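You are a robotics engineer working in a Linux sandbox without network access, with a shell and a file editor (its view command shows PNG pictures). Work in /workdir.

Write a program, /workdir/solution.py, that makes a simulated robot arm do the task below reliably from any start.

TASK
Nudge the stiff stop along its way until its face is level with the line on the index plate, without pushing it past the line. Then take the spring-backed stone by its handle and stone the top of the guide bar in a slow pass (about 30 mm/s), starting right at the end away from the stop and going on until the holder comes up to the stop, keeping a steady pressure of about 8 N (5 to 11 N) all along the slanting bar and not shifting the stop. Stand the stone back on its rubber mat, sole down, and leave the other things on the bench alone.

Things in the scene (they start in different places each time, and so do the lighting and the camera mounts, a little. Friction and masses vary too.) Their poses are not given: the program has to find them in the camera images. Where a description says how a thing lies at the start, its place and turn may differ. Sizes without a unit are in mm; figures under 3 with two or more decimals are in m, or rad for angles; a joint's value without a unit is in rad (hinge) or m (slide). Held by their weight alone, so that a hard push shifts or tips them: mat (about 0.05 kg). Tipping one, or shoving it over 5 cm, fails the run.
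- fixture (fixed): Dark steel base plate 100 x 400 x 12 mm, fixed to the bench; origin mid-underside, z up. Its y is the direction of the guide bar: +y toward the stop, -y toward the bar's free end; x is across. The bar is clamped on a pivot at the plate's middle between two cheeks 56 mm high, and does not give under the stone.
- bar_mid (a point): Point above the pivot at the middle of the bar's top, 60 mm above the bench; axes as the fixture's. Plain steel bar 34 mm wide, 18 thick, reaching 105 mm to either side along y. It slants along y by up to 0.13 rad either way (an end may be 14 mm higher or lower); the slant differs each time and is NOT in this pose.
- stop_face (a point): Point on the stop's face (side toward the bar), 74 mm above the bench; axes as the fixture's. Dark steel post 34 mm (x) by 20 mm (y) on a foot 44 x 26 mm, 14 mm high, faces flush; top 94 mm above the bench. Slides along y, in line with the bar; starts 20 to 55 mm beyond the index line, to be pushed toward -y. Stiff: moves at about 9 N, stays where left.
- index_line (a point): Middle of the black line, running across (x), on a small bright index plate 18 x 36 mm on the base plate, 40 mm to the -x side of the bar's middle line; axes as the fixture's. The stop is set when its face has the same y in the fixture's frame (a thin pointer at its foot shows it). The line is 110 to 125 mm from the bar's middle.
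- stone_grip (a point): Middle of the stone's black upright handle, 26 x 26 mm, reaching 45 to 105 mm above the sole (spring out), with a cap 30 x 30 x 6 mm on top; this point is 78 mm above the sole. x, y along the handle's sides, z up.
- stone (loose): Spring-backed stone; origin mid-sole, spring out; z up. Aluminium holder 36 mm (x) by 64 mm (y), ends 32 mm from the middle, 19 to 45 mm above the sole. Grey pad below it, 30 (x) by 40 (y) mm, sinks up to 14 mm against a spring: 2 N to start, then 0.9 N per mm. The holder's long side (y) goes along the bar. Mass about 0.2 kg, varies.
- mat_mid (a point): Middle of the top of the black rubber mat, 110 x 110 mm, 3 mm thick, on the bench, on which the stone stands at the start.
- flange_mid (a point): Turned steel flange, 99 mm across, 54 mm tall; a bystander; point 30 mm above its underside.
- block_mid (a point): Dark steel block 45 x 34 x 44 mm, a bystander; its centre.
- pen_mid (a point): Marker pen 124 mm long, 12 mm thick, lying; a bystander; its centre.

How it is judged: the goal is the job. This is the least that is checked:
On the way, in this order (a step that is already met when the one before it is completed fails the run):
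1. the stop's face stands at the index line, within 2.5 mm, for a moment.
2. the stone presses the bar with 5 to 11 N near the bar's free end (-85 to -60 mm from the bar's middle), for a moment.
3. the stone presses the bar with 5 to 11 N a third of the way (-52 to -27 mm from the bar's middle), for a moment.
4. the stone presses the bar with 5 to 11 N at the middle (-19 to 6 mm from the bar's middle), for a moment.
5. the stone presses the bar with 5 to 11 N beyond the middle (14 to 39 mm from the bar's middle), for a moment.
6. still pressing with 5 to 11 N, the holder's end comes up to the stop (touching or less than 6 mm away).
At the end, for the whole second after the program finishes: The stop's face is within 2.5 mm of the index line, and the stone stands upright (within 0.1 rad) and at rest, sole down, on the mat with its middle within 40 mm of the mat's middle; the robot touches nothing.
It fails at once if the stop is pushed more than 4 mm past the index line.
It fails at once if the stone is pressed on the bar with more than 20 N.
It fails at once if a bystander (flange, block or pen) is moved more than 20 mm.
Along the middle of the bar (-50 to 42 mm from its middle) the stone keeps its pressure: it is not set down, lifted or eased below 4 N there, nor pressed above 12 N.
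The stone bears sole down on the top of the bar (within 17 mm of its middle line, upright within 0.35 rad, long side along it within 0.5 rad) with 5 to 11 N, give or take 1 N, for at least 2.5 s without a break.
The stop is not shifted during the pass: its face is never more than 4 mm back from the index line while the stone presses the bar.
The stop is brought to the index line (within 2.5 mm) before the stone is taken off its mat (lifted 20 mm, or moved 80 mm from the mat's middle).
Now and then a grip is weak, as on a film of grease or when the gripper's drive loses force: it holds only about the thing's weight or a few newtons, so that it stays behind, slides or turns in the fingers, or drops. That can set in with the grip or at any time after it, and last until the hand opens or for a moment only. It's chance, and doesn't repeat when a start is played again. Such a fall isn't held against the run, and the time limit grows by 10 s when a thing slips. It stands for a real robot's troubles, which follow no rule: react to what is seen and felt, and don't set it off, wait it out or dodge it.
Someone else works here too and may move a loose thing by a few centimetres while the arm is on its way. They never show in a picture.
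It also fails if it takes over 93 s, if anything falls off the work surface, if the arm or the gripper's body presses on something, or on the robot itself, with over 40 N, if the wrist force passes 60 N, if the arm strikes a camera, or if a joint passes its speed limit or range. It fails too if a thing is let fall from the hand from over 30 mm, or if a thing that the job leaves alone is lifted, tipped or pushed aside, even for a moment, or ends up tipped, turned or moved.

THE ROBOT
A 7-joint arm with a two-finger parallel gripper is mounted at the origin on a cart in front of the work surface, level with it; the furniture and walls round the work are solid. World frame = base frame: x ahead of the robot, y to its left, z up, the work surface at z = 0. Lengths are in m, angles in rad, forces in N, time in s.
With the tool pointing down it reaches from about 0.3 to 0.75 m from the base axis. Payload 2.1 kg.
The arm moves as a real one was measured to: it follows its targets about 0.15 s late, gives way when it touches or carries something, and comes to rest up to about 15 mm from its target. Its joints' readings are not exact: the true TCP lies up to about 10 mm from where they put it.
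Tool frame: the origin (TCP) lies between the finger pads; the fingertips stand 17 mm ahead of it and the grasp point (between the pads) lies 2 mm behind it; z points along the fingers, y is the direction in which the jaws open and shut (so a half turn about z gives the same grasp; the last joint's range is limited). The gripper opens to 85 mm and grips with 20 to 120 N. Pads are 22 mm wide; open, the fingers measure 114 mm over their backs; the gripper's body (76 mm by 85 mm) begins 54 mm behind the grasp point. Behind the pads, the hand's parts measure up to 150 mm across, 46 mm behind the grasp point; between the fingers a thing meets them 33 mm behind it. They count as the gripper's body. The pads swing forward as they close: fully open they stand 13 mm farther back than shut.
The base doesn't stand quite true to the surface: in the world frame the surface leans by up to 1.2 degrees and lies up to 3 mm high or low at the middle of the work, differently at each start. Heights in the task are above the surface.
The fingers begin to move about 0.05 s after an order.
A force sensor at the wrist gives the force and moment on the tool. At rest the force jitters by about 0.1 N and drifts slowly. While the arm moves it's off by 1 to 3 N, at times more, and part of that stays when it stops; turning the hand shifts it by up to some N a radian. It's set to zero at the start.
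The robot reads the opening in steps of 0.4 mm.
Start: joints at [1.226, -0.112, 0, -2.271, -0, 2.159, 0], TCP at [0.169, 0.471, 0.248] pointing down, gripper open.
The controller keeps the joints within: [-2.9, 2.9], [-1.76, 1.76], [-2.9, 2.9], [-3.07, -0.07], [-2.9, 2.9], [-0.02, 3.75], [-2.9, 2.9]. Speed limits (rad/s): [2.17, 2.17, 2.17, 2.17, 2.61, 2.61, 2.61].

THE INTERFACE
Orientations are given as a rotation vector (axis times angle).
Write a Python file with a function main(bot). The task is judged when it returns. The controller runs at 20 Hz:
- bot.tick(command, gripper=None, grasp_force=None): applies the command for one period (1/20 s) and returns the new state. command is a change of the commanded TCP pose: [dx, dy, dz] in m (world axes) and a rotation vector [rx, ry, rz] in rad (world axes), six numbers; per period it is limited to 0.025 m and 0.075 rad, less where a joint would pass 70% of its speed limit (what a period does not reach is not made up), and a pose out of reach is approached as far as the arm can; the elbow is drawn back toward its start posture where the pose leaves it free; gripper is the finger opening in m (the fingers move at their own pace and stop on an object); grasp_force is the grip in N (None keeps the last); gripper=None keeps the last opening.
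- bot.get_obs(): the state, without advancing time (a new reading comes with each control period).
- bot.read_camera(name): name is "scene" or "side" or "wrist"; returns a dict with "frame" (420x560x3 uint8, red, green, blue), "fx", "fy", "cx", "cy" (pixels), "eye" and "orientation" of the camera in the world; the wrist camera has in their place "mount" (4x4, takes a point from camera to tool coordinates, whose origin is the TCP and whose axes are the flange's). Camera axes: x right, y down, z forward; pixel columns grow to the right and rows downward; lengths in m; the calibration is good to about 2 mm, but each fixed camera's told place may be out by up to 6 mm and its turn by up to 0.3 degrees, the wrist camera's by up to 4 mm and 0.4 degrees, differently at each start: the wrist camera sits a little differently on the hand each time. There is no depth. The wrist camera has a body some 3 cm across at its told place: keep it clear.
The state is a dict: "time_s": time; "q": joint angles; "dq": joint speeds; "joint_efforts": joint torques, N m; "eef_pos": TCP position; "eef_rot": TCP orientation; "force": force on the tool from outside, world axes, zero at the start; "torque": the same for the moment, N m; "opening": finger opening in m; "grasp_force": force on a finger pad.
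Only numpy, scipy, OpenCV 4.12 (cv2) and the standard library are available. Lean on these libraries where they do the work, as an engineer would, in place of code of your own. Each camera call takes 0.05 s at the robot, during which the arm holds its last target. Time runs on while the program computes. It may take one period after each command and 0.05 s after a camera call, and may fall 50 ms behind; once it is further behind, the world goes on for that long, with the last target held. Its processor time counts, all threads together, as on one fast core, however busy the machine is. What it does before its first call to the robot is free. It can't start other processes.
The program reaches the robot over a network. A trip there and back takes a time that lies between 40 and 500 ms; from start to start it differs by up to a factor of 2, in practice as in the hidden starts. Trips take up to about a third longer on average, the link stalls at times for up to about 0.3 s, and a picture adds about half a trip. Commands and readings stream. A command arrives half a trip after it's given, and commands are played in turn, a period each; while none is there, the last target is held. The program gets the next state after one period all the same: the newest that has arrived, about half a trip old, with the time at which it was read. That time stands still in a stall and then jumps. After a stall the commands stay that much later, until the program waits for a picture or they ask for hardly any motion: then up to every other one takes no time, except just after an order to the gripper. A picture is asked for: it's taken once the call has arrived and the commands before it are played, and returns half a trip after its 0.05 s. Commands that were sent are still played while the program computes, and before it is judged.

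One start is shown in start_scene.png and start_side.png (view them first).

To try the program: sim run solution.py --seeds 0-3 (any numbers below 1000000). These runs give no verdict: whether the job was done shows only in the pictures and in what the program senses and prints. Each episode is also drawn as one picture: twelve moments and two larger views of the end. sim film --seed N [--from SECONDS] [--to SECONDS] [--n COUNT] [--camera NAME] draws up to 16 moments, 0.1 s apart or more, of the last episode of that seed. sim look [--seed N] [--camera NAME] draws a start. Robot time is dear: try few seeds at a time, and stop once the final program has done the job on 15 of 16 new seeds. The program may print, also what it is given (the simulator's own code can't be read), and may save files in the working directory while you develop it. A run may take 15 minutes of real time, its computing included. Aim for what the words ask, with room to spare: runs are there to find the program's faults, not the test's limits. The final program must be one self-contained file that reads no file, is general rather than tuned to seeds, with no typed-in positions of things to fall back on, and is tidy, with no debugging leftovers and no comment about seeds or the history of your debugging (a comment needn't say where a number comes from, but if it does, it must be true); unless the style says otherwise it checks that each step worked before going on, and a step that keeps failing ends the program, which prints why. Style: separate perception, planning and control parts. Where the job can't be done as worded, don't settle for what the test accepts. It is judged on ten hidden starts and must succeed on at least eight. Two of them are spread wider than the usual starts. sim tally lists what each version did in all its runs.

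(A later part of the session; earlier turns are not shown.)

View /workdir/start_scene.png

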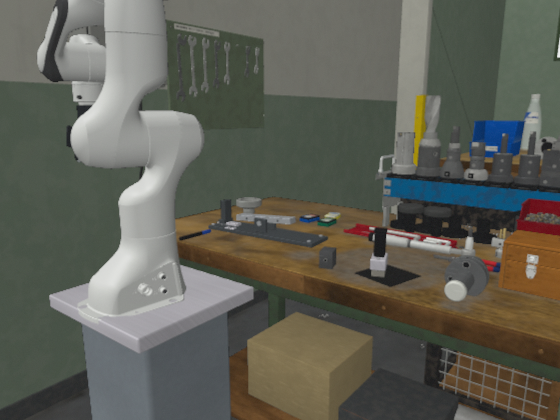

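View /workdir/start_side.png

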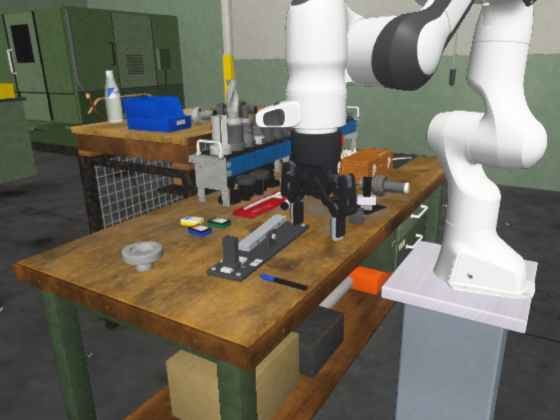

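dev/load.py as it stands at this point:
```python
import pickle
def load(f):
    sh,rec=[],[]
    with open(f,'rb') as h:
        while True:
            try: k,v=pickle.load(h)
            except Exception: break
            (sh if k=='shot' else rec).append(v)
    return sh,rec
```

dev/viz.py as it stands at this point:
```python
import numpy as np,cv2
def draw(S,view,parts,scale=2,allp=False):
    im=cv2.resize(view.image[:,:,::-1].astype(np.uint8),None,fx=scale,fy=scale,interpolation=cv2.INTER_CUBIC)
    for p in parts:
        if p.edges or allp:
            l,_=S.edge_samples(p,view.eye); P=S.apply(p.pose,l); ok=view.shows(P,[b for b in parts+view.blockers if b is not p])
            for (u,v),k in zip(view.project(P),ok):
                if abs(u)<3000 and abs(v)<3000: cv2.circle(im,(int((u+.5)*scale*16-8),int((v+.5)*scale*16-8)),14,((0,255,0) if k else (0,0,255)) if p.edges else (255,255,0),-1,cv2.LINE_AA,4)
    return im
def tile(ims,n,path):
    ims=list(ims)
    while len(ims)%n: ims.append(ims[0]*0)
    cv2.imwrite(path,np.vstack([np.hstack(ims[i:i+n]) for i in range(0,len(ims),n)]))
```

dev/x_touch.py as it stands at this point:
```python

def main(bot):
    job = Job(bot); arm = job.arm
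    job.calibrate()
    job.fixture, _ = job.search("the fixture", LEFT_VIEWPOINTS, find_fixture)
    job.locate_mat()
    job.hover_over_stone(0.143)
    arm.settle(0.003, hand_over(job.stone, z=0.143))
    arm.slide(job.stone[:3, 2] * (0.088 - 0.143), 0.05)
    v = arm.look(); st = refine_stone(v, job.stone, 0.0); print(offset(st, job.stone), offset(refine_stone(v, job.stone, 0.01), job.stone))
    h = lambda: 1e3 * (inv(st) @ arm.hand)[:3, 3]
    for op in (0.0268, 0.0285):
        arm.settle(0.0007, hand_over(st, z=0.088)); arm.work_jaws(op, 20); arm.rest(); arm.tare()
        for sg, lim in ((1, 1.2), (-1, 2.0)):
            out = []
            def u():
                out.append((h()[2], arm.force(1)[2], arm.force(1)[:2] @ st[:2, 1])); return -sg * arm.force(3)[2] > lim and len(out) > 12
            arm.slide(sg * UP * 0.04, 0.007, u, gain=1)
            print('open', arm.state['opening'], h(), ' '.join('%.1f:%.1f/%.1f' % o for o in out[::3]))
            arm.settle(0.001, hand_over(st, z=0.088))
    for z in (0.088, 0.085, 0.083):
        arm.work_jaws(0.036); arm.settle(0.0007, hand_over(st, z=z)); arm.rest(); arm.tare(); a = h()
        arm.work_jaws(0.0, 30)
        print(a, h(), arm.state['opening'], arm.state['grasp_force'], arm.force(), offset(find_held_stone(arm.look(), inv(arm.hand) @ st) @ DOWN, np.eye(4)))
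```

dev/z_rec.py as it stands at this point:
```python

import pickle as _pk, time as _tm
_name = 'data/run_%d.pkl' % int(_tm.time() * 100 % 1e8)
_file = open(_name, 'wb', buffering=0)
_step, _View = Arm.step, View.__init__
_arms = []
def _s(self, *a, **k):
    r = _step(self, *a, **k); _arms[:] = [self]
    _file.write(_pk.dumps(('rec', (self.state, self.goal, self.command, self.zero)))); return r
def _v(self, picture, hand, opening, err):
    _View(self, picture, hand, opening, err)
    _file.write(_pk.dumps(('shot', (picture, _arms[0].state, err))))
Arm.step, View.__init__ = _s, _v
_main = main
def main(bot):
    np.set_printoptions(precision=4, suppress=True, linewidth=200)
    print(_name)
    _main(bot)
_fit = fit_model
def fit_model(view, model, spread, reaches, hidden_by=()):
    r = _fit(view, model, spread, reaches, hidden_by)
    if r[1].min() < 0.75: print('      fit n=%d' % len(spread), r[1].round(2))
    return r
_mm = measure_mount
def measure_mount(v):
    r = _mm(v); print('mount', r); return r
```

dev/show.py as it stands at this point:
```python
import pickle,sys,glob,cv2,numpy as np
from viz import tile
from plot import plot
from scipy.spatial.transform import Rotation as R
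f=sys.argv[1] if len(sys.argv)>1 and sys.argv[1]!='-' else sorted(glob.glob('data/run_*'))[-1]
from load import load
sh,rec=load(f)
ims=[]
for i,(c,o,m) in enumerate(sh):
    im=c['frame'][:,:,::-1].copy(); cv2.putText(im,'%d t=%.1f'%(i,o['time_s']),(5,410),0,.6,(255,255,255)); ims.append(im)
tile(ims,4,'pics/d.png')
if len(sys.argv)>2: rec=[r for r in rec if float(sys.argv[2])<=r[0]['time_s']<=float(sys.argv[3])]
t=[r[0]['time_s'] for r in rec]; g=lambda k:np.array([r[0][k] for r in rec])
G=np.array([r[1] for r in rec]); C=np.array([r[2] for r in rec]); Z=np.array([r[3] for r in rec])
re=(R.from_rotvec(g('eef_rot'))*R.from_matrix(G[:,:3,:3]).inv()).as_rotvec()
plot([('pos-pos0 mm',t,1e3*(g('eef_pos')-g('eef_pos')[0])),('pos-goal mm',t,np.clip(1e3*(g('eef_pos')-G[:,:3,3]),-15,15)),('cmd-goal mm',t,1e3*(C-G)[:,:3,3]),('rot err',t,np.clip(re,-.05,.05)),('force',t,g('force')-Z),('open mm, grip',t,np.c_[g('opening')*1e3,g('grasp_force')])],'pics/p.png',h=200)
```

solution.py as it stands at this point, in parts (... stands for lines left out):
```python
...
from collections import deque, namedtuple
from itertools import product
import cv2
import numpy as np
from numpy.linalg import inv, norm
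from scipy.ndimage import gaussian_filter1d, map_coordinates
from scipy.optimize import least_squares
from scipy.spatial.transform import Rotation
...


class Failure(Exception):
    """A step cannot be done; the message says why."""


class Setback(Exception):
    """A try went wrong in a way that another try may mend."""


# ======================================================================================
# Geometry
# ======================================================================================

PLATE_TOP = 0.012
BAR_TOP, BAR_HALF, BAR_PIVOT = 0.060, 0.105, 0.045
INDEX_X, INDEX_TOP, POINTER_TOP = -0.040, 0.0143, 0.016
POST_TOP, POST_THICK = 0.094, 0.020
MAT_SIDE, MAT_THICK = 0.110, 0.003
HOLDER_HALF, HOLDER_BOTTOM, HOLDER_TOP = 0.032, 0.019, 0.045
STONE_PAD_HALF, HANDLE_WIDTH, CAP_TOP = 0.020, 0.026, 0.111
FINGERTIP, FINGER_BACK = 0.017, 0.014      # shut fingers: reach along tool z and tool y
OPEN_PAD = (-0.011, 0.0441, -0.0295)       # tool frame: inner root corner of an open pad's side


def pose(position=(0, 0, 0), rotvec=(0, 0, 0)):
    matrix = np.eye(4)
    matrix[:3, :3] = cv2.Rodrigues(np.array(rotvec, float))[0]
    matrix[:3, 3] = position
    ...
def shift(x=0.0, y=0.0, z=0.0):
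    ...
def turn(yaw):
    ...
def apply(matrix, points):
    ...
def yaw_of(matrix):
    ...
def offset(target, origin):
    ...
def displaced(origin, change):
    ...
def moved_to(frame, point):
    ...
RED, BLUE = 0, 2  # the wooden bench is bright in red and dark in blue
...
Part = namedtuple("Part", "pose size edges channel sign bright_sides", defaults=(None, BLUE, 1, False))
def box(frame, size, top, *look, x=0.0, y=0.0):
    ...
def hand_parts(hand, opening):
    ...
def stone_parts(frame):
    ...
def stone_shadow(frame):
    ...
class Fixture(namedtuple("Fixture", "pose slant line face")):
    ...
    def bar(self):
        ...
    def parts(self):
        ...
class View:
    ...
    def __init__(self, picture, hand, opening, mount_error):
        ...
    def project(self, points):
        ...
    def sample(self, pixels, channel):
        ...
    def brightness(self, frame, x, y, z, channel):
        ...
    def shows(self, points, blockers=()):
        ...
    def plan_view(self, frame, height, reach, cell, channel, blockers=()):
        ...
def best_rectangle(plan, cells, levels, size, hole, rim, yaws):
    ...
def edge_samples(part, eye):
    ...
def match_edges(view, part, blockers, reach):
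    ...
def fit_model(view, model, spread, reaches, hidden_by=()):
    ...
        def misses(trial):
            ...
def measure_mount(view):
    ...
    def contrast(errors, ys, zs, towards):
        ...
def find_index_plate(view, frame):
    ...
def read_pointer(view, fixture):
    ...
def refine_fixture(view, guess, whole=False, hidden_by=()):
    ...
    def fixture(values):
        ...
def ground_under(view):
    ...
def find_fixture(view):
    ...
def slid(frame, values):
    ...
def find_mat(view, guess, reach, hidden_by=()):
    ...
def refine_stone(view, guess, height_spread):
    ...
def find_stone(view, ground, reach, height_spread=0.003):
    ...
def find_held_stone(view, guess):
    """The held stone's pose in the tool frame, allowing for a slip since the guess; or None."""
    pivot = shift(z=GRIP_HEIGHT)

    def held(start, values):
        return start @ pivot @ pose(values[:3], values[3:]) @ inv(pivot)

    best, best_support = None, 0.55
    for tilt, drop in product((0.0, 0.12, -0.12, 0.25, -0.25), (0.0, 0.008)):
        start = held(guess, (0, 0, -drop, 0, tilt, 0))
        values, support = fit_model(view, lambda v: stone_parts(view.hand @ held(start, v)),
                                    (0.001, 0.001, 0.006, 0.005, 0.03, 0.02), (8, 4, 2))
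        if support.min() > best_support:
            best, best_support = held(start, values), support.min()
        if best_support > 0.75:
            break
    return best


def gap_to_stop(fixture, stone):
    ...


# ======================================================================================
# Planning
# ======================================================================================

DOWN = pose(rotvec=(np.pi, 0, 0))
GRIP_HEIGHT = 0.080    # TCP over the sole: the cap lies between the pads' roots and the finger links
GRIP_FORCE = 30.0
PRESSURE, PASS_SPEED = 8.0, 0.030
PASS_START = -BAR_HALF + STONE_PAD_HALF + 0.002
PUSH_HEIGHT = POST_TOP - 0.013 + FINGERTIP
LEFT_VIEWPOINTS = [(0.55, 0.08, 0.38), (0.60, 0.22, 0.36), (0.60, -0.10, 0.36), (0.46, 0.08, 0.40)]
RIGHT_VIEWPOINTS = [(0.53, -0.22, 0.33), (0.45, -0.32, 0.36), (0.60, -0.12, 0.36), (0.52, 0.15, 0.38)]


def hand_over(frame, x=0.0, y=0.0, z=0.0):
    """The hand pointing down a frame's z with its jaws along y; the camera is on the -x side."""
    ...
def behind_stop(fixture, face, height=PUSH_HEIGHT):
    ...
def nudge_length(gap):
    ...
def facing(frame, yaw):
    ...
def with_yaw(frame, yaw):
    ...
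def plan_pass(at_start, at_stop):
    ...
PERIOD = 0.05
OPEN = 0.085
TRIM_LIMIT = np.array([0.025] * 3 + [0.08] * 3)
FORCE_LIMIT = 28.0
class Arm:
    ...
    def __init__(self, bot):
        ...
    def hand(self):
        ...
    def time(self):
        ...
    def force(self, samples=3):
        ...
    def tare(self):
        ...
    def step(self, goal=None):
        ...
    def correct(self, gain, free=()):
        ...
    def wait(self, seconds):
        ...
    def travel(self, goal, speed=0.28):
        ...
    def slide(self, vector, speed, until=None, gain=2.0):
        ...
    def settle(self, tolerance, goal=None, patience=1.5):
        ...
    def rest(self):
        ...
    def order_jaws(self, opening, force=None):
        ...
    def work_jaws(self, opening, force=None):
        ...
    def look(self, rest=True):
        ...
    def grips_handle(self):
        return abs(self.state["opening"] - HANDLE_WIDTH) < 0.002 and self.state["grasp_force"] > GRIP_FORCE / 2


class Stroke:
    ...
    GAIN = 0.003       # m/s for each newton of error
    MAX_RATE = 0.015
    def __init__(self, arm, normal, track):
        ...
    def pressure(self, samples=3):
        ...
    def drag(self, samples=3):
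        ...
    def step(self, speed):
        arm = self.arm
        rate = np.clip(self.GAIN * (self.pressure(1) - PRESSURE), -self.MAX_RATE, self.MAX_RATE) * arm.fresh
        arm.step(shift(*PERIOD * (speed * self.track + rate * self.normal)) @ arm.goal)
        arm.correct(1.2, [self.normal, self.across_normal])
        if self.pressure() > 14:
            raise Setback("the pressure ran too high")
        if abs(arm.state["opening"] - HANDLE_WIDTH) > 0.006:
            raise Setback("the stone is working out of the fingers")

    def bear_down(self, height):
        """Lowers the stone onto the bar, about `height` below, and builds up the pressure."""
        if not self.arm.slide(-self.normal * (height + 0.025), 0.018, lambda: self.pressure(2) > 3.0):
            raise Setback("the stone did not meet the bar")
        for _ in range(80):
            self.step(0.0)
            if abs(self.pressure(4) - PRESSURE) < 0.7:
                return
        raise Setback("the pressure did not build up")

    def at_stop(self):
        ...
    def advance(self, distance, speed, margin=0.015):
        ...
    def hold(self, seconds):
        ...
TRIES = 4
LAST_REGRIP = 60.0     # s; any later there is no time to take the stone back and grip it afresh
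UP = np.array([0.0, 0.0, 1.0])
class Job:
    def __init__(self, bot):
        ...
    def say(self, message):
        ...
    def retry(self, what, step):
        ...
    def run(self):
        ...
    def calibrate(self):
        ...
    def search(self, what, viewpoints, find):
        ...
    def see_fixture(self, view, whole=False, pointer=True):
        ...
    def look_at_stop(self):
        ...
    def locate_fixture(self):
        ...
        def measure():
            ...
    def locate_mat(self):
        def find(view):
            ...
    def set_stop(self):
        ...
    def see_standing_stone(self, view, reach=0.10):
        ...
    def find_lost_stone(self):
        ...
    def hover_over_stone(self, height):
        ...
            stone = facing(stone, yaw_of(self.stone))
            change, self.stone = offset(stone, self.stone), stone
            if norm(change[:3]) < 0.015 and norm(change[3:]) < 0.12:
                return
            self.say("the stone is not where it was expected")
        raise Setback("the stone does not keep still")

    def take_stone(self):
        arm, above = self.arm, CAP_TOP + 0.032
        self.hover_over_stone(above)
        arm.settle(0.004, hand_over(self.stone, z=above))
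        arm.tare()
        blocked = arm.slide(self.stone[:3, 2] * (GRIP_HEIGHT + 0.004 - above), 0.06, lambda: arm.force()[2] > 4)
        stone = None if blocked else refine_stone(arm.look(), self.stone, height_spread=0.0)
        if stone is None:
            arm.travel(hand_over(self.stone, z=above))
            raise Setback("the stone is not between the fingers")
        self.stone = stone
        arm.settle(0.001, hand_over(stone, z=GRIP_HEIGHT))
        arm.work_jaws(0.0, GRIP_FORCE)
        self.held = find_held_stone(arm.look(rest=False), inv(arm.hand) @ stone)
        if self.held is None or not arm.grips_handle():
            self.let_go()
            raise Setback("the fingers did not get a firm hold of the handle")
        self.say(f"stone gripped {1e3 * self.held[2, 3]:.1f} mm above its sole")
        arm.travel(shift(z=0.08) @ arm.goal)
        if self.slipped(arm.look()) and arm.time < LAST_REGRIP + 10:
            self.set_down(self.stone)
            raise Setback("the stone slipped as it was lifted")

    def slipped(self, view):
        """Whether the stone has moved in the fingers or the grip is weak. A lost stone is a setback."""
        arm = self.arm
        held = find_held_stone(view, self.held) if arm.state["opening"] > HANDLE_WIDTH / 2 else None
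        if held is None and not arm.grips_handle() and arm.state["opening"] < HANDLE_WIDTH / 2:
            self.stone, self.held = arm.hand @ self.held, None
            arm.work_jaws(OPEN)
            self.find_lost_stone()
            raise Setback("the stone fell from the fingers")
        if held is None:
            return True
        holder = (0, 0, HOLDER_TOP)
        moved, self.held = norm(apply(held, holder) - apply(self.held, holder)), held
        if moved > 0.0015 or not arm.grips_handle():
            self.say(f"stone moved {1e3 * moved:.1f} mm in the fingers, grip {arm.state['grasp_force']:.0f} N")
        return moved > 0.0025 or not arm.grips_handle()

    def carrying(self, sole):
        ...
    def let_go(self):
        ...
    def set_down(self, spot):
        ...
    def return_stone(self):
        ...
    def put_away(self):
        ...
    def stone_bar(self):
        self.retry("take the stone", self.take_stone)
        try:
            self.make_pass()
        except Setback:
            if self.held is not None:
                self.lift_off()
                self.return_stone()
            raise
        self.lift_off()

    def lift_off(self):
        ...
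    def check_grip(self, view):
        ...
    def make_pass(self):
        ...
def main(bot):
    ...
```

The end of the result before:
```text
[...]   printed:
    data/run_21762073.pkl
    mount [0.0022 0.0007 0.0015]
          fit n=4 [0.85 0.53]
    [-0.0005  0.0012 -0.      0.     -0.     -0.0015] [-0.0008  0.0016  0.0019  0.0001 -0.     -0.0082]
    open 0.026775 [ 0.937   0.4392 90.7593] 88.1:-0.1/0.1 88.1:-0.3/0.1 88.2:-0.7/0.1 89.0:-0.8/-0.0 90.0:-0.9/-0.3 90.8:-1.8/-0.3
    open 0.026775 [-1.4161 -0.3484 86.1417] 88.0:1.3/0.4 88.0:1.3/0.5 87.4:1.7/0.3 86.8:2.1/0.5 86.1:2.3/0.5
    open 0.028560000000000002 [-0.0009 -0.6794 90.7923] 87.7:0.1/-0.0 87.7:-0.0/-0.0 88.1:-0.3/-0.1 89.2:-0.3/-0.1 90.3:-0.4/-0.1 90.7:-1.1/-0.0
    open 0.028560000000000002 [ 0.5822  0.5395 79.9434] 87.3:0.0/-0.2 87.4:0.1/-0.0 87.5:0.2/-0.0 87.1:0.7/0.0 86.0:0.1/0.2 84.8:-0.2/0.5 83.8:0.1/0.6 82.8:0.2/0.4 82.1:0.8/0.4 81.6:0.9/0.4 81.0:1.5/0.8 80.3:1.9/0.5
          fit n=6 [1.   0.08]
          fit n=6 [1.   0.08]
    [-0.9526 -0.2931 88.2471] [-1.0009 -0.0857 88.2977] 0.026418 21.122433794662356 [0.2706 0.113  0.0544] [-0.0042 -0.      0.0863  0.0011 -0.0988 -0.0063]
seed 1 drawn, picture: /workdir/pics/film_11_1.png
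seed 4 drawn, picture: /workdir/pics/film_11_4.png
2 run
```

```bash
cd /workdir; python3 - <<'E'
s=open('dev/x_touch.py').read()
a=s.index('    for op in (0.0268')
s=s[:a]+'''    for z, op, f in ((0.0895, 0.0255, 20), (0.0895, 0.0, 10), (0.087, 0, 20), (0.085, 0, 20), (0.083, 0, 20), (0.080, 0, 20), (0.077, 0, 20), (0.073, 0, 20)):
        arm.work_jaws(0.036); arm.settle(0.0007, hand_over(st, z=z)); a = h()
        arm.order_jaws(op, f); g = []
        for _ in range(12): arm.step(); g.append(round(arm.state['grasp_force'], 1))
        print(z, op, f, h(), arm.state['opening'], g)
'''
open('dev/x_touch.py','w').write(s)
E
cat solution.py dev/x_touch.py dev/z_rec.py > dev/v2.py; sim run dev/v2.py --seeds 1; python3 - <<'E'
import sys; sys.path.insert(0,'/workdir/dev')
from load import load
for f in ('21762100','21762073'):
    sh,rec=load('/workdir/data/run_%s.pkl'%f); print([(r[0]['opening'],round(r[0]['grasp_force'],1)) for r in rec[-6:]])
E
```

```text
seed 1: stopped at 16.76 s: the arm or the gripper's body pressed on something with over 40 N (gripper body on stone_c2) (16.76 s, 0.65 s of it while the program computed)
  peaks (forces smoothed over 0.04 s; joint_speed as a share of its limit): {'wrist_N': 2.4, 'joint_speed': 0.44}
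  printed:
    data/run_21780109.pkl
    mount [-0.0002 -0.002   0.0054]
          fit n=4 [1.   0.55]
          fit n=4 [1.   0.55]
    [-0.0004  0.0009 -0.     -0.      0.      0.002 ] [-0.0005  0.001   0.0003 -0.      0.      0.0016]
    0.0895 0.0255 20 [ 0.3024  0.1046 89.4717] 0.026418 [0.0, 0.0, 0.0, 19.6, 19.6, 19.6, 19.6, 19.6, 19.6, 19.6, 19.6, 19.6]
    0.0895 0.0 10 [ 0.3821  0.2767 89.4613] 0.026418 [0.0, 0.0, 0.0, 19.6, 19.7, 19.7, 19.6, 19.6, 19.6, 19.6, 19.6, 19.6]
    0.087 0 20 [-0.0175 -0.2805 86.6442] 0.026418 [0.0, 0.0, 0.0, 8.0, 8.4, 8.4, 8.4, 8.4, 8.4, 8.4, 8.4, 8.4]
seed 1 drawn, picture: /workdir/pics/film_12_1.png
1 run
[(0.036057, 0.0), (0.036057, 0.0), (0.036057, 0.0), (0.036057, 0.0), (0.035343, 0.0), (0.028917, 0.0)]
[(0.036057, 0.0), (0.036057, 0.0), (0.036057, 0.0), (0.036057, 0.0), (0.036057, 0.0), (0.029988, 0.0)]
```

```bash
cd /workdir; python3 - <<'E'
s=open('solution.py').read()
def rep(a,b):
    global s
    assert s.count(a)==1,(s.count(a),a); s=s.replace(a,b)
rep("(-0.011, 0.0441, -0.0295)","(-0.011, 0.0441, -0.0335)")
rep('''GRIP_HEIGHT = 0.080    # TCP over the sole: the cap lies between the pads' roots and the finger links
GRIP_FORCE = 30.0
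''','''# The finger links close in just behind the pads and would pinch the stone's cap, so the handle is
# gripped lightly and as high as it can be: with the cap resting on the roots of the pads.
GRIP_HEIGHT, GRIP_FORCE = 0.0864, 20.0
LOOSE_JAWS = 0.0283    # clear of the handle, yet narrower than the cap
''')
rep("POST_TOP - 0.013 + FINGERTIP","POST_TOP - 0.015 + FINGERTIP")
a=s.index("    def take_stone(self):"); b=s.index("    def slipped(self")
s=s[:a]+'''    def reach_for_stone(self):
        """Lowers the open fingers round the handle, a little below the height of the grip."""
        arm, above, below = self.arm, CAP_TOP + 0.030, GRIP_HEIGHT - 0.0025
        self.hover_over_stone(above)
        arm.settle(0.004, hand_over(self.stone, z=above))
        arm.tare()
        blocked = arm.slide(self.stone[:3, 2] * (below + 0.002 - above), 0.06, lambda: arm.force()[2] > 4)
        view = arm.look()
        stone, free_height = (refine_stone(view, self.stone, spread) for spread in (0.0, 0.005))
        if blocked or stone is None or free_height is None:
            arm.travel(hand_over(self.stone, z=above))
            raise Setback("the stone is not between the fingers")
        self.stone = stone @ shift(z=max(0.0, offset(free_height, stone)[2] - 0.0015))
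        arm.settle(0.001, hand_over(self.stone, z=below))

    def close_on_handle(self):
        """Closes loosely, rises until the pads are felt to carry the cap, and only then grips."""
        arm = self.arm

        def carried():
            rise = apply(inv(self.stone), arm.hand[:3, 3])[2] - GRIP_HEIGHT
            return rise > 0.0012 or (rise > -0.001 and arm.force(2)[2] < -0.9)

        arm.work_jaws(LOOSE_JAWS, GRIP_FORCE)
        arm.tare()
        if arm.slide(self.stone[:3, 2] * 0.025, 0.009, carried):
            arm.work_jaws(0.0)
        if arm.grips_handle():
            self.held = find_held_stone(arm.look(rest=False), inv(DOWN) @ shift(z=-GRIP_HEIGHT))
        if self.held is None:
            self.let_go()
            raise Setback("the fingers did not get a firm hold of the handle")

    def take_stone(self):
        arm = self.arm
        self.reach_for_stone()
        self.close_on_handle()
        self.say(f"stone gripped {1e3 * self.held[2, 3]:.1f} mm above its sole with {arm.state['grasp_force']:.1f} N")
        arm.travel(shift(z=0.08) @ arm.goal)
        if self.slipped(arm.look()) and arm.time < LAST_REGRIP:
            self.set_down(self.stone)
            raise Setback("the stone slipped as it was lifted")

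'''+s[b:]
rep("return abs(self.state[\"opening\"] - HANDLE_WIDTH) < 0.002 and","return abs(self.state[\"opening\"] - HANDLE_WIDTH) < 0.0012 and")
rep('''        if abs(arm.state["opening"] - HANDLE_WIDTH) > 0.006:
            raise Setback("the stone is working out of the fingers")
''','''        self.check_jaws()

    def check_jaws(self):
        state = self.arm.state
        if state["opening"] > HANDLE_WIDTH + 0.001 and state["grasp_force"] < GRIP_FORCE / 3:
            raise Wedged("the grip gave way and the cap is riding up into the finger links")
''')
rep('''        if not self.arm.slide(-self.normal * (height + 0.025), 0.018, lambda: self.pressure(2) > 3.0):
''','''        def touching():
            self.check_jaws()
            return self.pressure(2) > 3.0

        if not self.arm.slide(-self.normal * (height + 0.025), 0.018, touching):
''')
rep('''    """A try went wrong in a way that another try may mend."""
''','''    """A try went wrong in a way that another try may mend."""


class Wedged(Setback):
    """The stone has slid up in the fingers; they must open before they pinch its cap."""
''')
rep('''        except Setback:
            if self.held is not None:''','''        except Wedged:
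            self.arm.order_jaws(OPEN)
            self.arm.step(self.arm.hand)
            self.stone = moved_to(self.fixture.bar, (self.arm.hand @ self.held)[:3, 3])
            self.let_go()
            raise
        except Setback:
            if self.held is not None:''')
rep("        if best_support > 0.75:","        if best_support > 0.7:")
rep("best, best_support = None, 0.55","best, best_support = None, 0.5")
rep("(0.0, 0.008)):","(0.0, -0.006)):")
open('solution.py','w').write(s)
E
cat > dev/go.sh <<'E'
cd /workdir; cat solution.py $2 dev/z_rec.py > dev/rec.py; sim run dev/rec.py --seeds $1 | grep -v drawn
E
sed -i 's/r\[1\].min() < 0.75/r[1].min() < 0.7/' dev/z_rec.py; bash dev/go.sh 1-4
```

```text
seed 1: ran (55.93 s, 3.73 s of it while the program computed)
  peaks (forces smoothed over 0.04 s; joint_speed as a share of its limit): {'wrist_N': 9.91, 'joint_speed': 0.52}
  printed:
    data/run_21796720.pkl
    mount [-0.0002 -0.002   0.0014]
      4.6 s  bar slants -0.044 rad, stop is 40.7 mm beyond the line
     15.5 s  stop is +0.2 mm from the line
          fit n=4 [1.   0.57]
          fit n=4 [1.   0.57]
     26.6 s  stone gripped 86.1 mm above its sole with 20.2 N
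     30.7 s  stone moved 2.5 mm in the fingers, grip 20 N
     33.1 s  stone moved 2.4 mm in the fingers, grip 20 N
     37.5 s  setback: the grip on the stone is not sound
          fit n=4 [0.18 0.  ]
          fit n=4 [0.53 0.36]
          fit n=4 [0.18 0.52]
     38.4 s  the stone is not where it was expected
          fit n=4 [0.31 0.62]
          fit n=4 [0.42 0.  ]
          fit n=4 [0.47 0.56]
          fit n=4 [0.29 0.  ]
          fit n=4 [0.16 0.  ]
          fit n=4 [0.55 0.53]
          fit n=4 [0.44 0.  ]
          fit n=4 [0.35 0.  ]
          fit n=4 [0.36 0.  ]
          fit n=4 [0.57 0.  ]
          fit n=4 [0.2 0. ]
          fit n=4 [0.48 0.53]
          fit n=4 [0.49 0.  ]
          fit n=4 [0.53 0.  ]
          fit n=4 [0.27 0.  ]
          fit n=4 [0.11 0.  ]
          fit n=4 [0.26 0.  ]
          fit n=4 [0.58 0.  ]
          fit n=4 [0.38 0.  ]
          fit n=4 [0.49 0.56]
          fit n=4 [0.3 0. ]
          fit n=4 [0.55 0.53]
          fit n=4 [0.27 0.  ]
          fit n=4 [0.15 0.41]
          fit n=4 [0.15 0.41]
          fit n=4 [0.32 0.  ]
          fit n=4 [0.32 0.  ]
          fit n=4 [0.32 0.  ]
          fit n=4 [0.18 0.41]
          fit n=4 [0.32 0.  ]
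          fit n=4 [0.28 0.  ]
          fit n=4 [0.59 0.  ]
          fit n=4 [0.39 0.  ]
          fit n=4 [0.45 0.  ]
          fit n=4 [0.12 0.  ]
          fit n=4 [0.59 0.  ]
          fit n=4 [0.13 0.  ]
          fit n=4 [0.73 0.  ]
          fit n=4 [0.73 0.  ]
          fit n=4 [0.33 0.  ]
          fit n=4 [0.2 0. ]
     54.2 s  stopped: the stone is not standing anywhere in sight
seed 2: ran (67.83 s, 0.78 s of it while the program computed)
  peaks (forces smoothed over 0.04 s; joint_speed as a share of its limit): {'wrist_N': 13.35, 'joint_speed': 0.42}
  printed:
    data/run_21796787.pkl
    mount [-0.0018  0.0009  0.    ]
      5.0 s  bar slants -0.016 rad, stop is 33.6 mm beyond the line
     17.8 s  stop is -0.2 mm from the line
     27.5 s  stone gripped 84.8 mm above its sole with 19.9 N
     43.6 s  pass made at 7.5 to 8.7 N, holder 0.8 mm from the stop, stop +0.8 mm from the line
     46.5 s  stone moved 1.7 mm in the fingers, grip 20 N
     51.8 s  stone stands 34 mm from the mat's middle
     51.8 s  setback: the stone is off the mat's middle
     58.6 s  stone gripped 85.1 mm above its sole with 22.1 N
     66.5 s  stone stands 28 mm from the mat's middle
     66.5 s  done
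seed 3: ran (81.76 s, 1.95 s of it while the program computed)
  peaks (forces smoothed over 0.04 s; joint_speed as a share of its limit): {'wrist_N': 10.77, 'joint_speed': 0.41}
  printed:
    data/run_21796721.pkl
    mount [0.0016 0.0007 0.0023]
      4.6 s  bar slants -0.017 rad, stop is 43.4 mm beyond the line
     16.7 s  stop is -0.2 mm from the line
     27.2 s  stone gripped 85.7 mm above its sole with 19.8 N
     30.6 s  stone moved 2.2 mm in the fingers, grip 20 N
     35.4 s  stone moved 2.1 mm in the fingers, grip 22 N
          fit n=6 [1.   0.69]
          fit n=6 [1.   0.69]
          fit n=6 [0.39 0.  ]
          fit n=6 [1.   0.69]
          fit n=6 [1.   0.69]
          fit n=6 [0.37 0.  ]
          fit n=6 [1.   0.69]
          fit n=6 [1.   0.69]
          fit n=6 [1.   0.69]
          fit n=6 [1.   0.69]
          fit n=6 [1.   0.69]
          fit n=6 [0.35 0.  ]
          fit n=6 [1.   0.69]
          fit n=6 [1.   0.69]
          fit n=6 [0.28 0.  ]
          fit n=6 [0.24 0.  ]
          fit n=6 [1.   0.69]
          fit n=6 [1.   0.69]
          fit n=6 [1.   0.69]
          fit n=6 [1.   0.69]
          fit n=6 [1.   0.69]
          fit n=6 [0.35 0.  ]
          fit n=6 [1.   0.69]
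          fit n=6 [0.98 0.69]
          fit n=6 [0.28 0.  ]
          fit n=6 [0.24 0.  ]
          fit n=6 [1.   0.69]
          fit n=6 [1.   0.69]
          fit n=6 [1.   0.69]
          fit n=6 [1.   0.69]
          fit n=6 [1.   0.69]
          fit n=6 [0.35 0.  ]
          fit n=6 [1.   0.65]
          fit n=6 [1.   0.69]
          fit n=6 [0.28 0.  ]
          fit n=6 [0.24 0.  ]
     43.8 s  pass made at 7.5 to 8.7 N, holder 1.0 mm from the stop, stop +0.8 mm from the line
     52.1 s  stone stands 31 mm from the mat's middle
     52.1 s  setback: the stone is off the mat's middle
     58.9 s  stone gripped 85.6 mm above its sole with 22.1 N
     66.6 s  stone stands 36 mm from the mat's middle
     66.6 s  setback: the stone is off the mat's middle
     72.6 s  stone gripped 85.5 mm above its sole with 22.1 N
     80.4 s  stone stands 27 mm from the mat's middle
     80.4 s  done
seed 4: ran (36.03 s, 2.38 s of it while the program computed)
  peaks (forces smoothed over 0.04 s; joint_speed as a share of its limit): {'wrist_N': 13.1, 'joint_speed': 0.43}
  printed:
    data/run_21796748.pkl
    mount [ 0.0023  0.0007 -0.0024]
      4.8 s  bar slants -0.018 rad, stop is 32.8 mm beyond the line
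     15.8 s  stop is +0.1 mm from the line
          fit n=4 [0.86 0.53]
          fit n=4 [1.   0.38]
          fit n=6 [1.   0.31]
          fit n=6 [1.   0.38]
          fit n=6 [1.   0.31]
          fit n=6 [1.   0.31]
          fit n=6 [0.24 0.  ]
          fit n=6 [0.22 0.  ]
          fit n=6 [0.41 0.17]
          fit n=6 [0.33 0.21]
          fit n=6 [0.14 0.  ]
     26.8 s  setback: the fingers did not get a firm hold of the handle
          fit n=4 [0.22 0.18]
          fit n=4 [0.22 0.18]
          fit n=4 [0.24 0.41]
          fit n=4 [0.23 0.11]
          fit n=4 [0.27 0.35]
          fit n=4 [0.27 0.35]
          fit n=4 [0.18 0.12]
          fit n=4 [0.1 0. ]
          fit n=4 [0.23 0.35]
          fit n=4 [0.73 0.  ]
          fit n=4 [0.72 0.  ]
          fit n=4 [0.25 0.  ]
          fit n=4 [0.35 0.  ]
          fit n=4 [0.72 0.  ]
          fit n=4 [0.72 0.  ]
     34.3 s  stopped: the stone is not standing anywhere in sight
4 run
```

```bash
cd /workdir; cat > dev/pick.py <<'E'
import sys,cv2,numpy as np
from load import load
from viz import tile
ims=[]
for a in sys.argv[1:]:
    f,t0,t1=a.split(':'); sh,_=load('data/run_%s.pkl'%f)
    for i,(c,o,m) in enumerate(sh):
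        if float(t0)<=o['time_s']<=float(t1):
            im=c['frame'][:,:,::-1].copy(); cv2.putText(im,'%s #%d t=%.1f op=%.1f f=%.0f'%(f[-4:],i,o['time_s'],o['opening']*1e3,o['grasp_force']),(5,410),0,.6,(255,255,255)); ims.append(cv2.resize(im,None,fx=.85,fy=.85,interpolation=cv2.INTER_AREA))
tile(ims,4,'pics/d.png')
E
python3 dev/show.py data/run_21796720.pkl 22 40; python3 dev/pick.py 21796720:24:44 21796748:22:31 21796787:45:52
```

View /workdir/pics/d.png

View /workdir/pics/p.png

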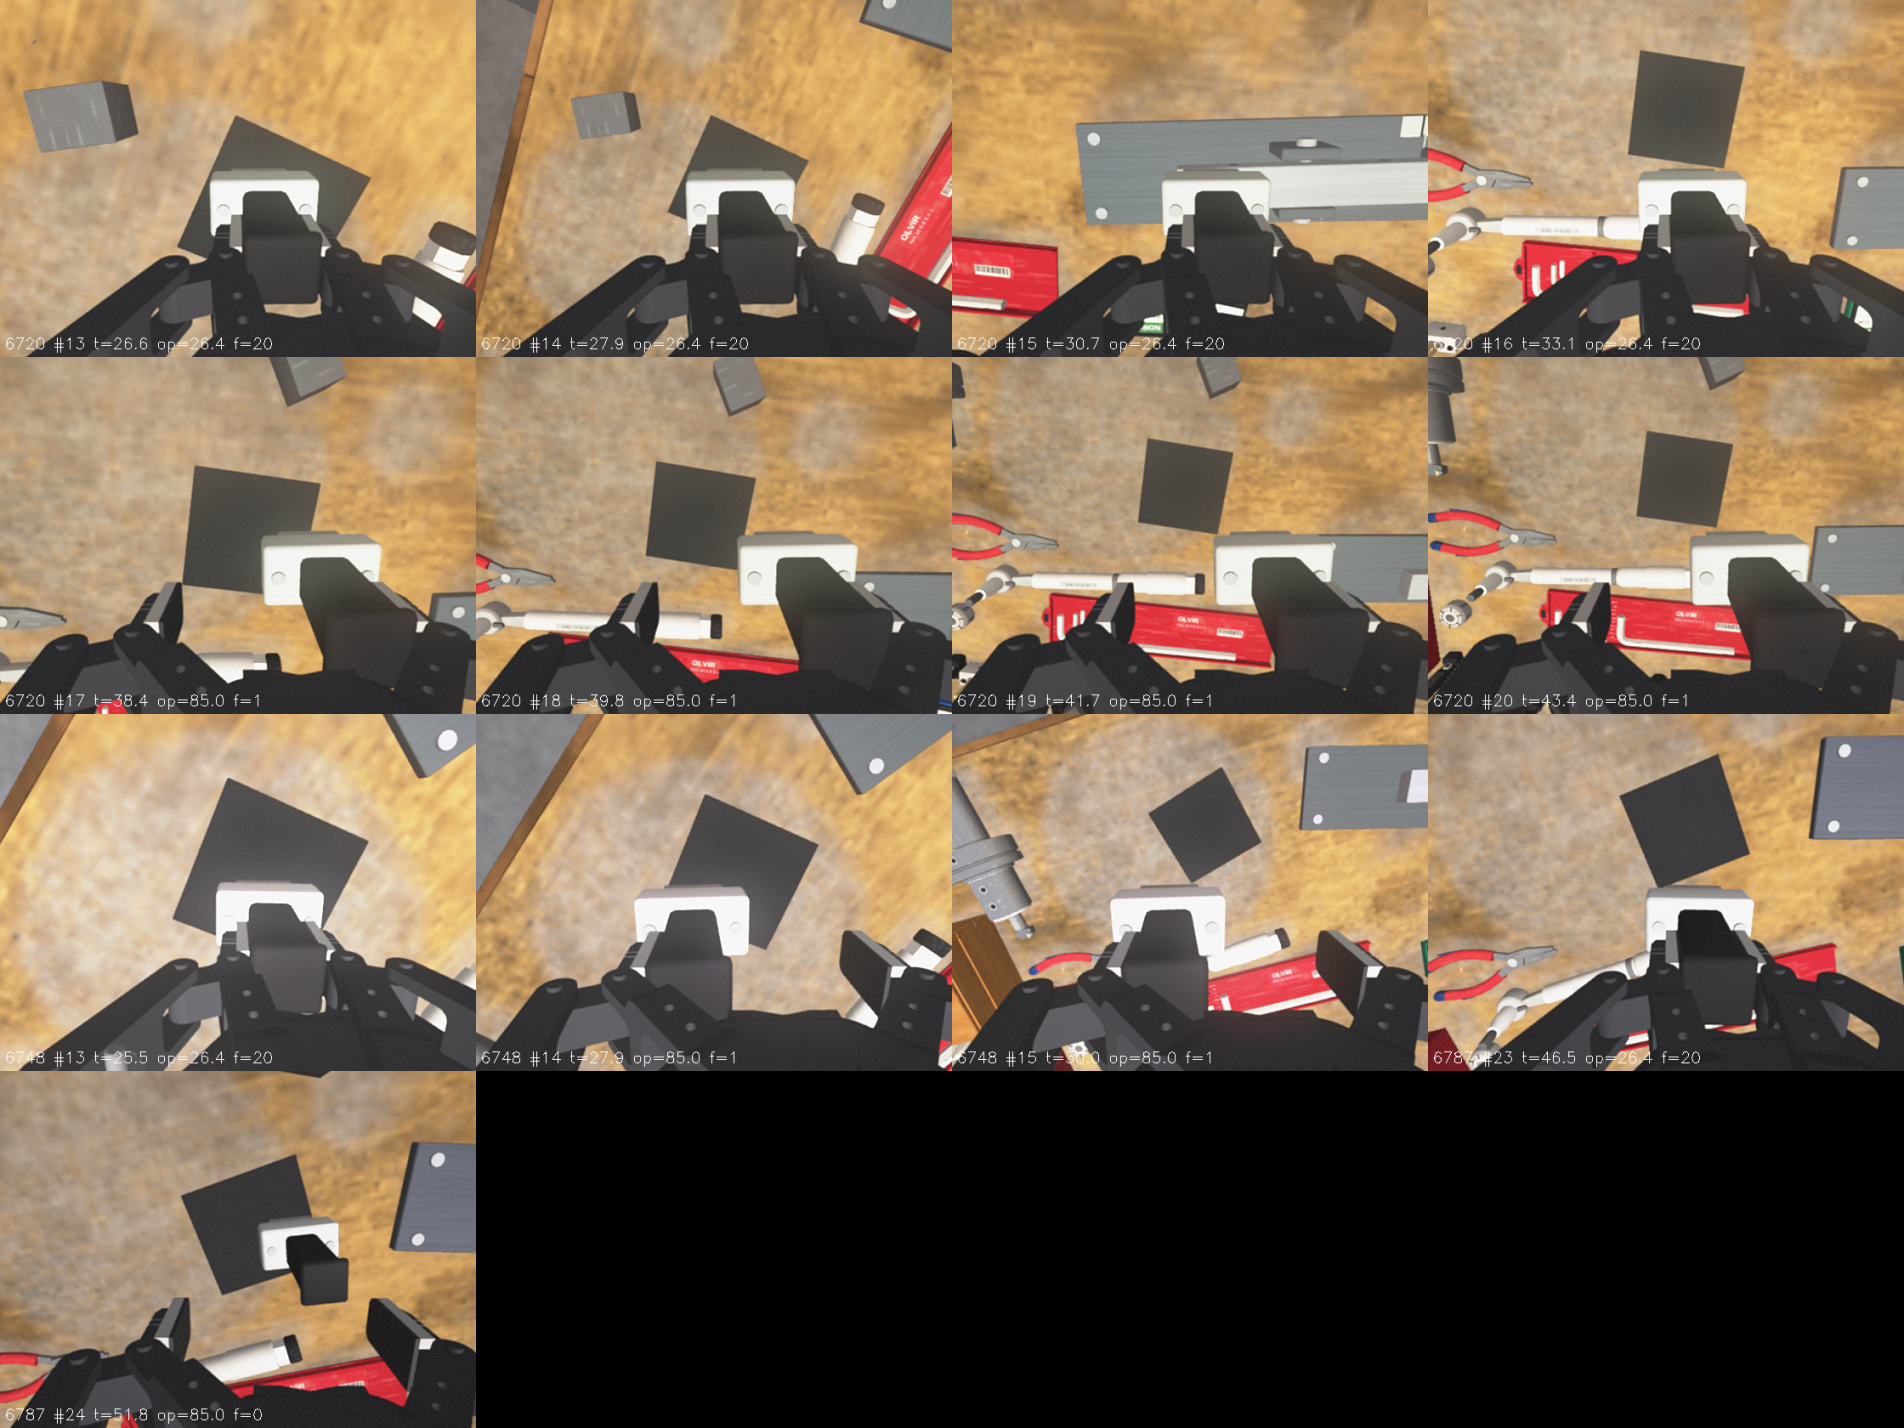

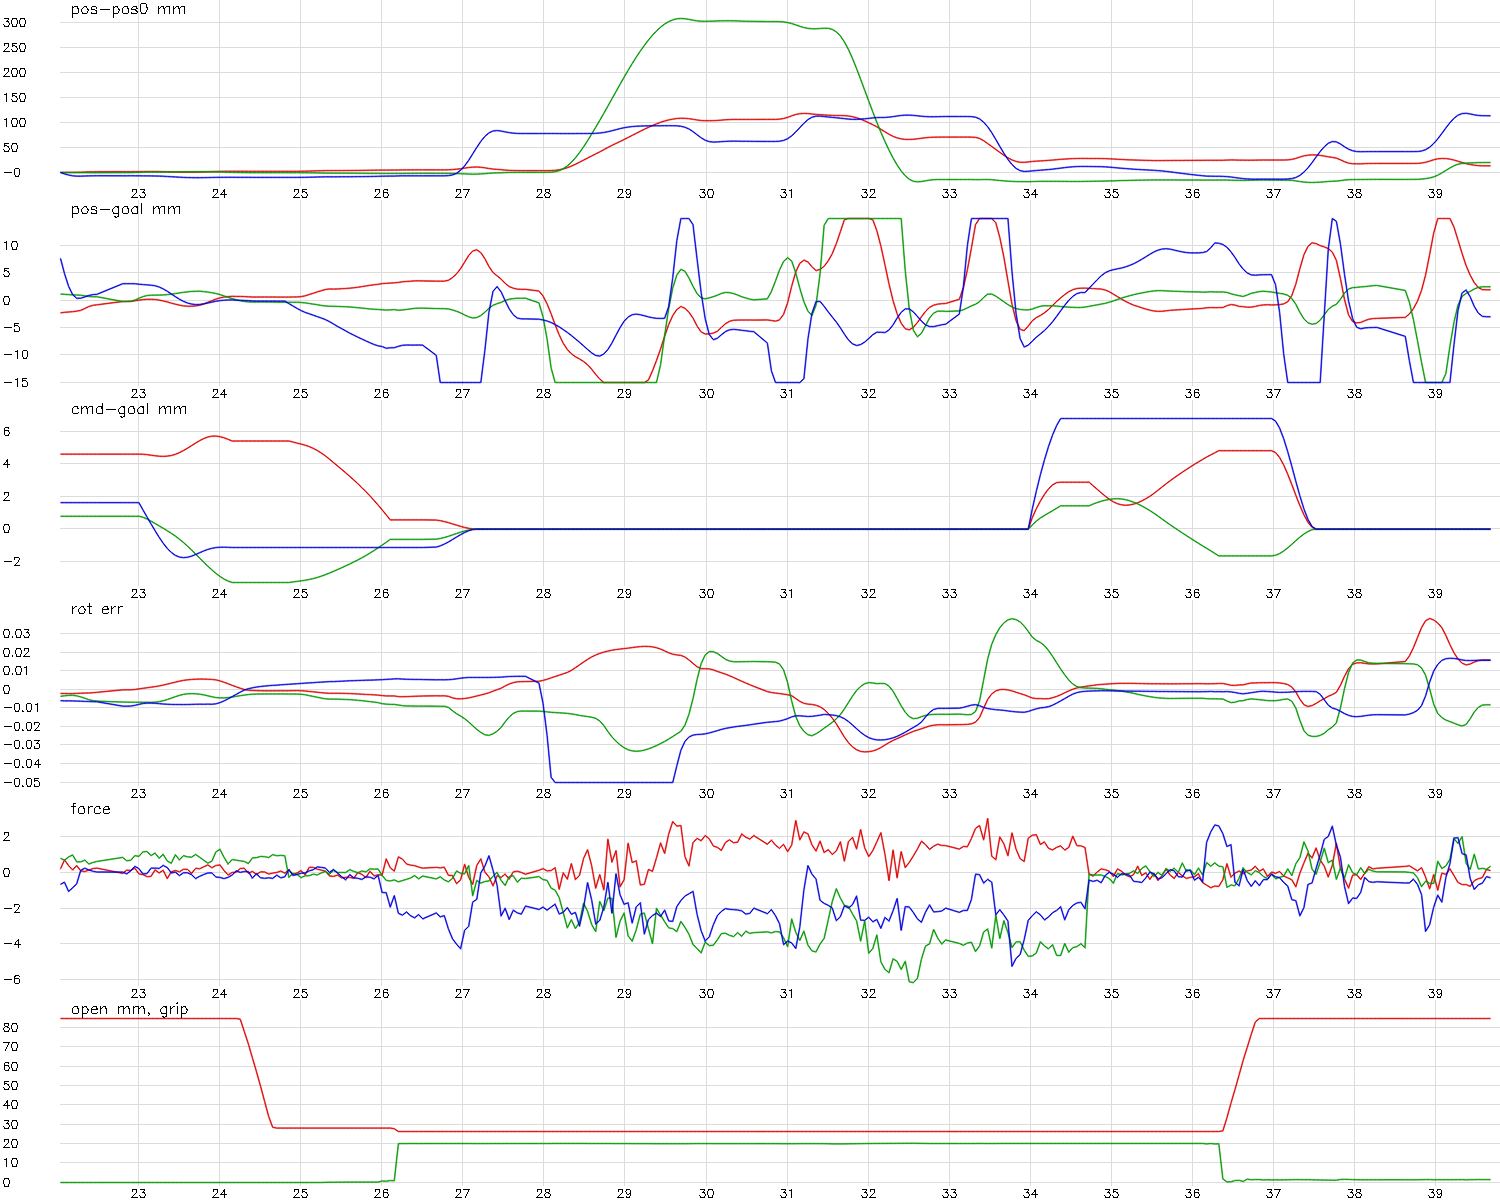

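```bash
cd /workdir; cat > dev/t7.py <<'E'
import glob,sys,numpy as np,cv2
from viz import *
from load import load
sys.path.insert(0,'.'); import solution as S
np.set_printoptions(precision=4,suppress=True,linewidth=200)
ims=[]
for f,ks in (('21796720',(13,15)),('21796748',(13,)),('21796721',(15,17,20))):
  sh,_=load('data/run_%s.pkl'%f)
  for k in ks:
    c,o,m=sh[k]; v=S.View(c,np.eye(4),o['opening'],m); g=S.inv(S.DOWN)@S.shift(z=-.0864)
    val,sup=S.fit_model(v,lambda x:S.stone_parts(S.slid(g,x)),(.003,.001,0,.02),(8,4,2)); T=S.slid(g,val); print(val,sup,o['opening'])
    x,y=np.meshgrid(np.arange(-.030,.02,.0001),np.arange(-.04,.04,.0001),indexing='ij')
    im=np.stack([v.brightness(T,x,y,.045,c) for c in (2,1,0)],-1).astype(np.uint8).copy()
    for p in S.stone_parts(T)[:2]:
        P=S.stone_parts(T); l,_=S.edge_samples(p,v.eye); W=S.apply(p.pose,l); ok=v.shows(W,[q for q in P if q.size[2]!=p.size[2]])
        e=S.apply(S.inv(T),v.eye); L=S.apply(S.inv(T),W); L=e+(L-e)*((.045-e[2])/(L[:,2:]-e[2]))
        for q in L[ok]: cv2.circle(im,(int(400+q[1]*1e4),int(300+q[0]*1e4)),3,(0,200,0),-1)
    ims.append(im)
tile(ims,2,'pics/d.png')
E
python3 dev/t7.py
```

View /workdir/pics/d.png

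```text
[-0.0027 -0.0008  0.      0.0066] [1.     0.7333] 0.026418
[-0.0027 -0.0008  0.      0.0058] [0.8519 0.7333] 0.026418
[-0.001  -0.0007  0.     -0.0156] [0.8511 0.1538] 0.026418
[-0.0032 -0.0005  0.      0.001 ] [1.     0.7333] 0.026418
[ 0.     -0.0005  0.      0.0054] [0.3061 0.1538] 0.026418
[-0.     -0.0004  0.     -0.0024] [0.3673 0.    ] 0.026418
```

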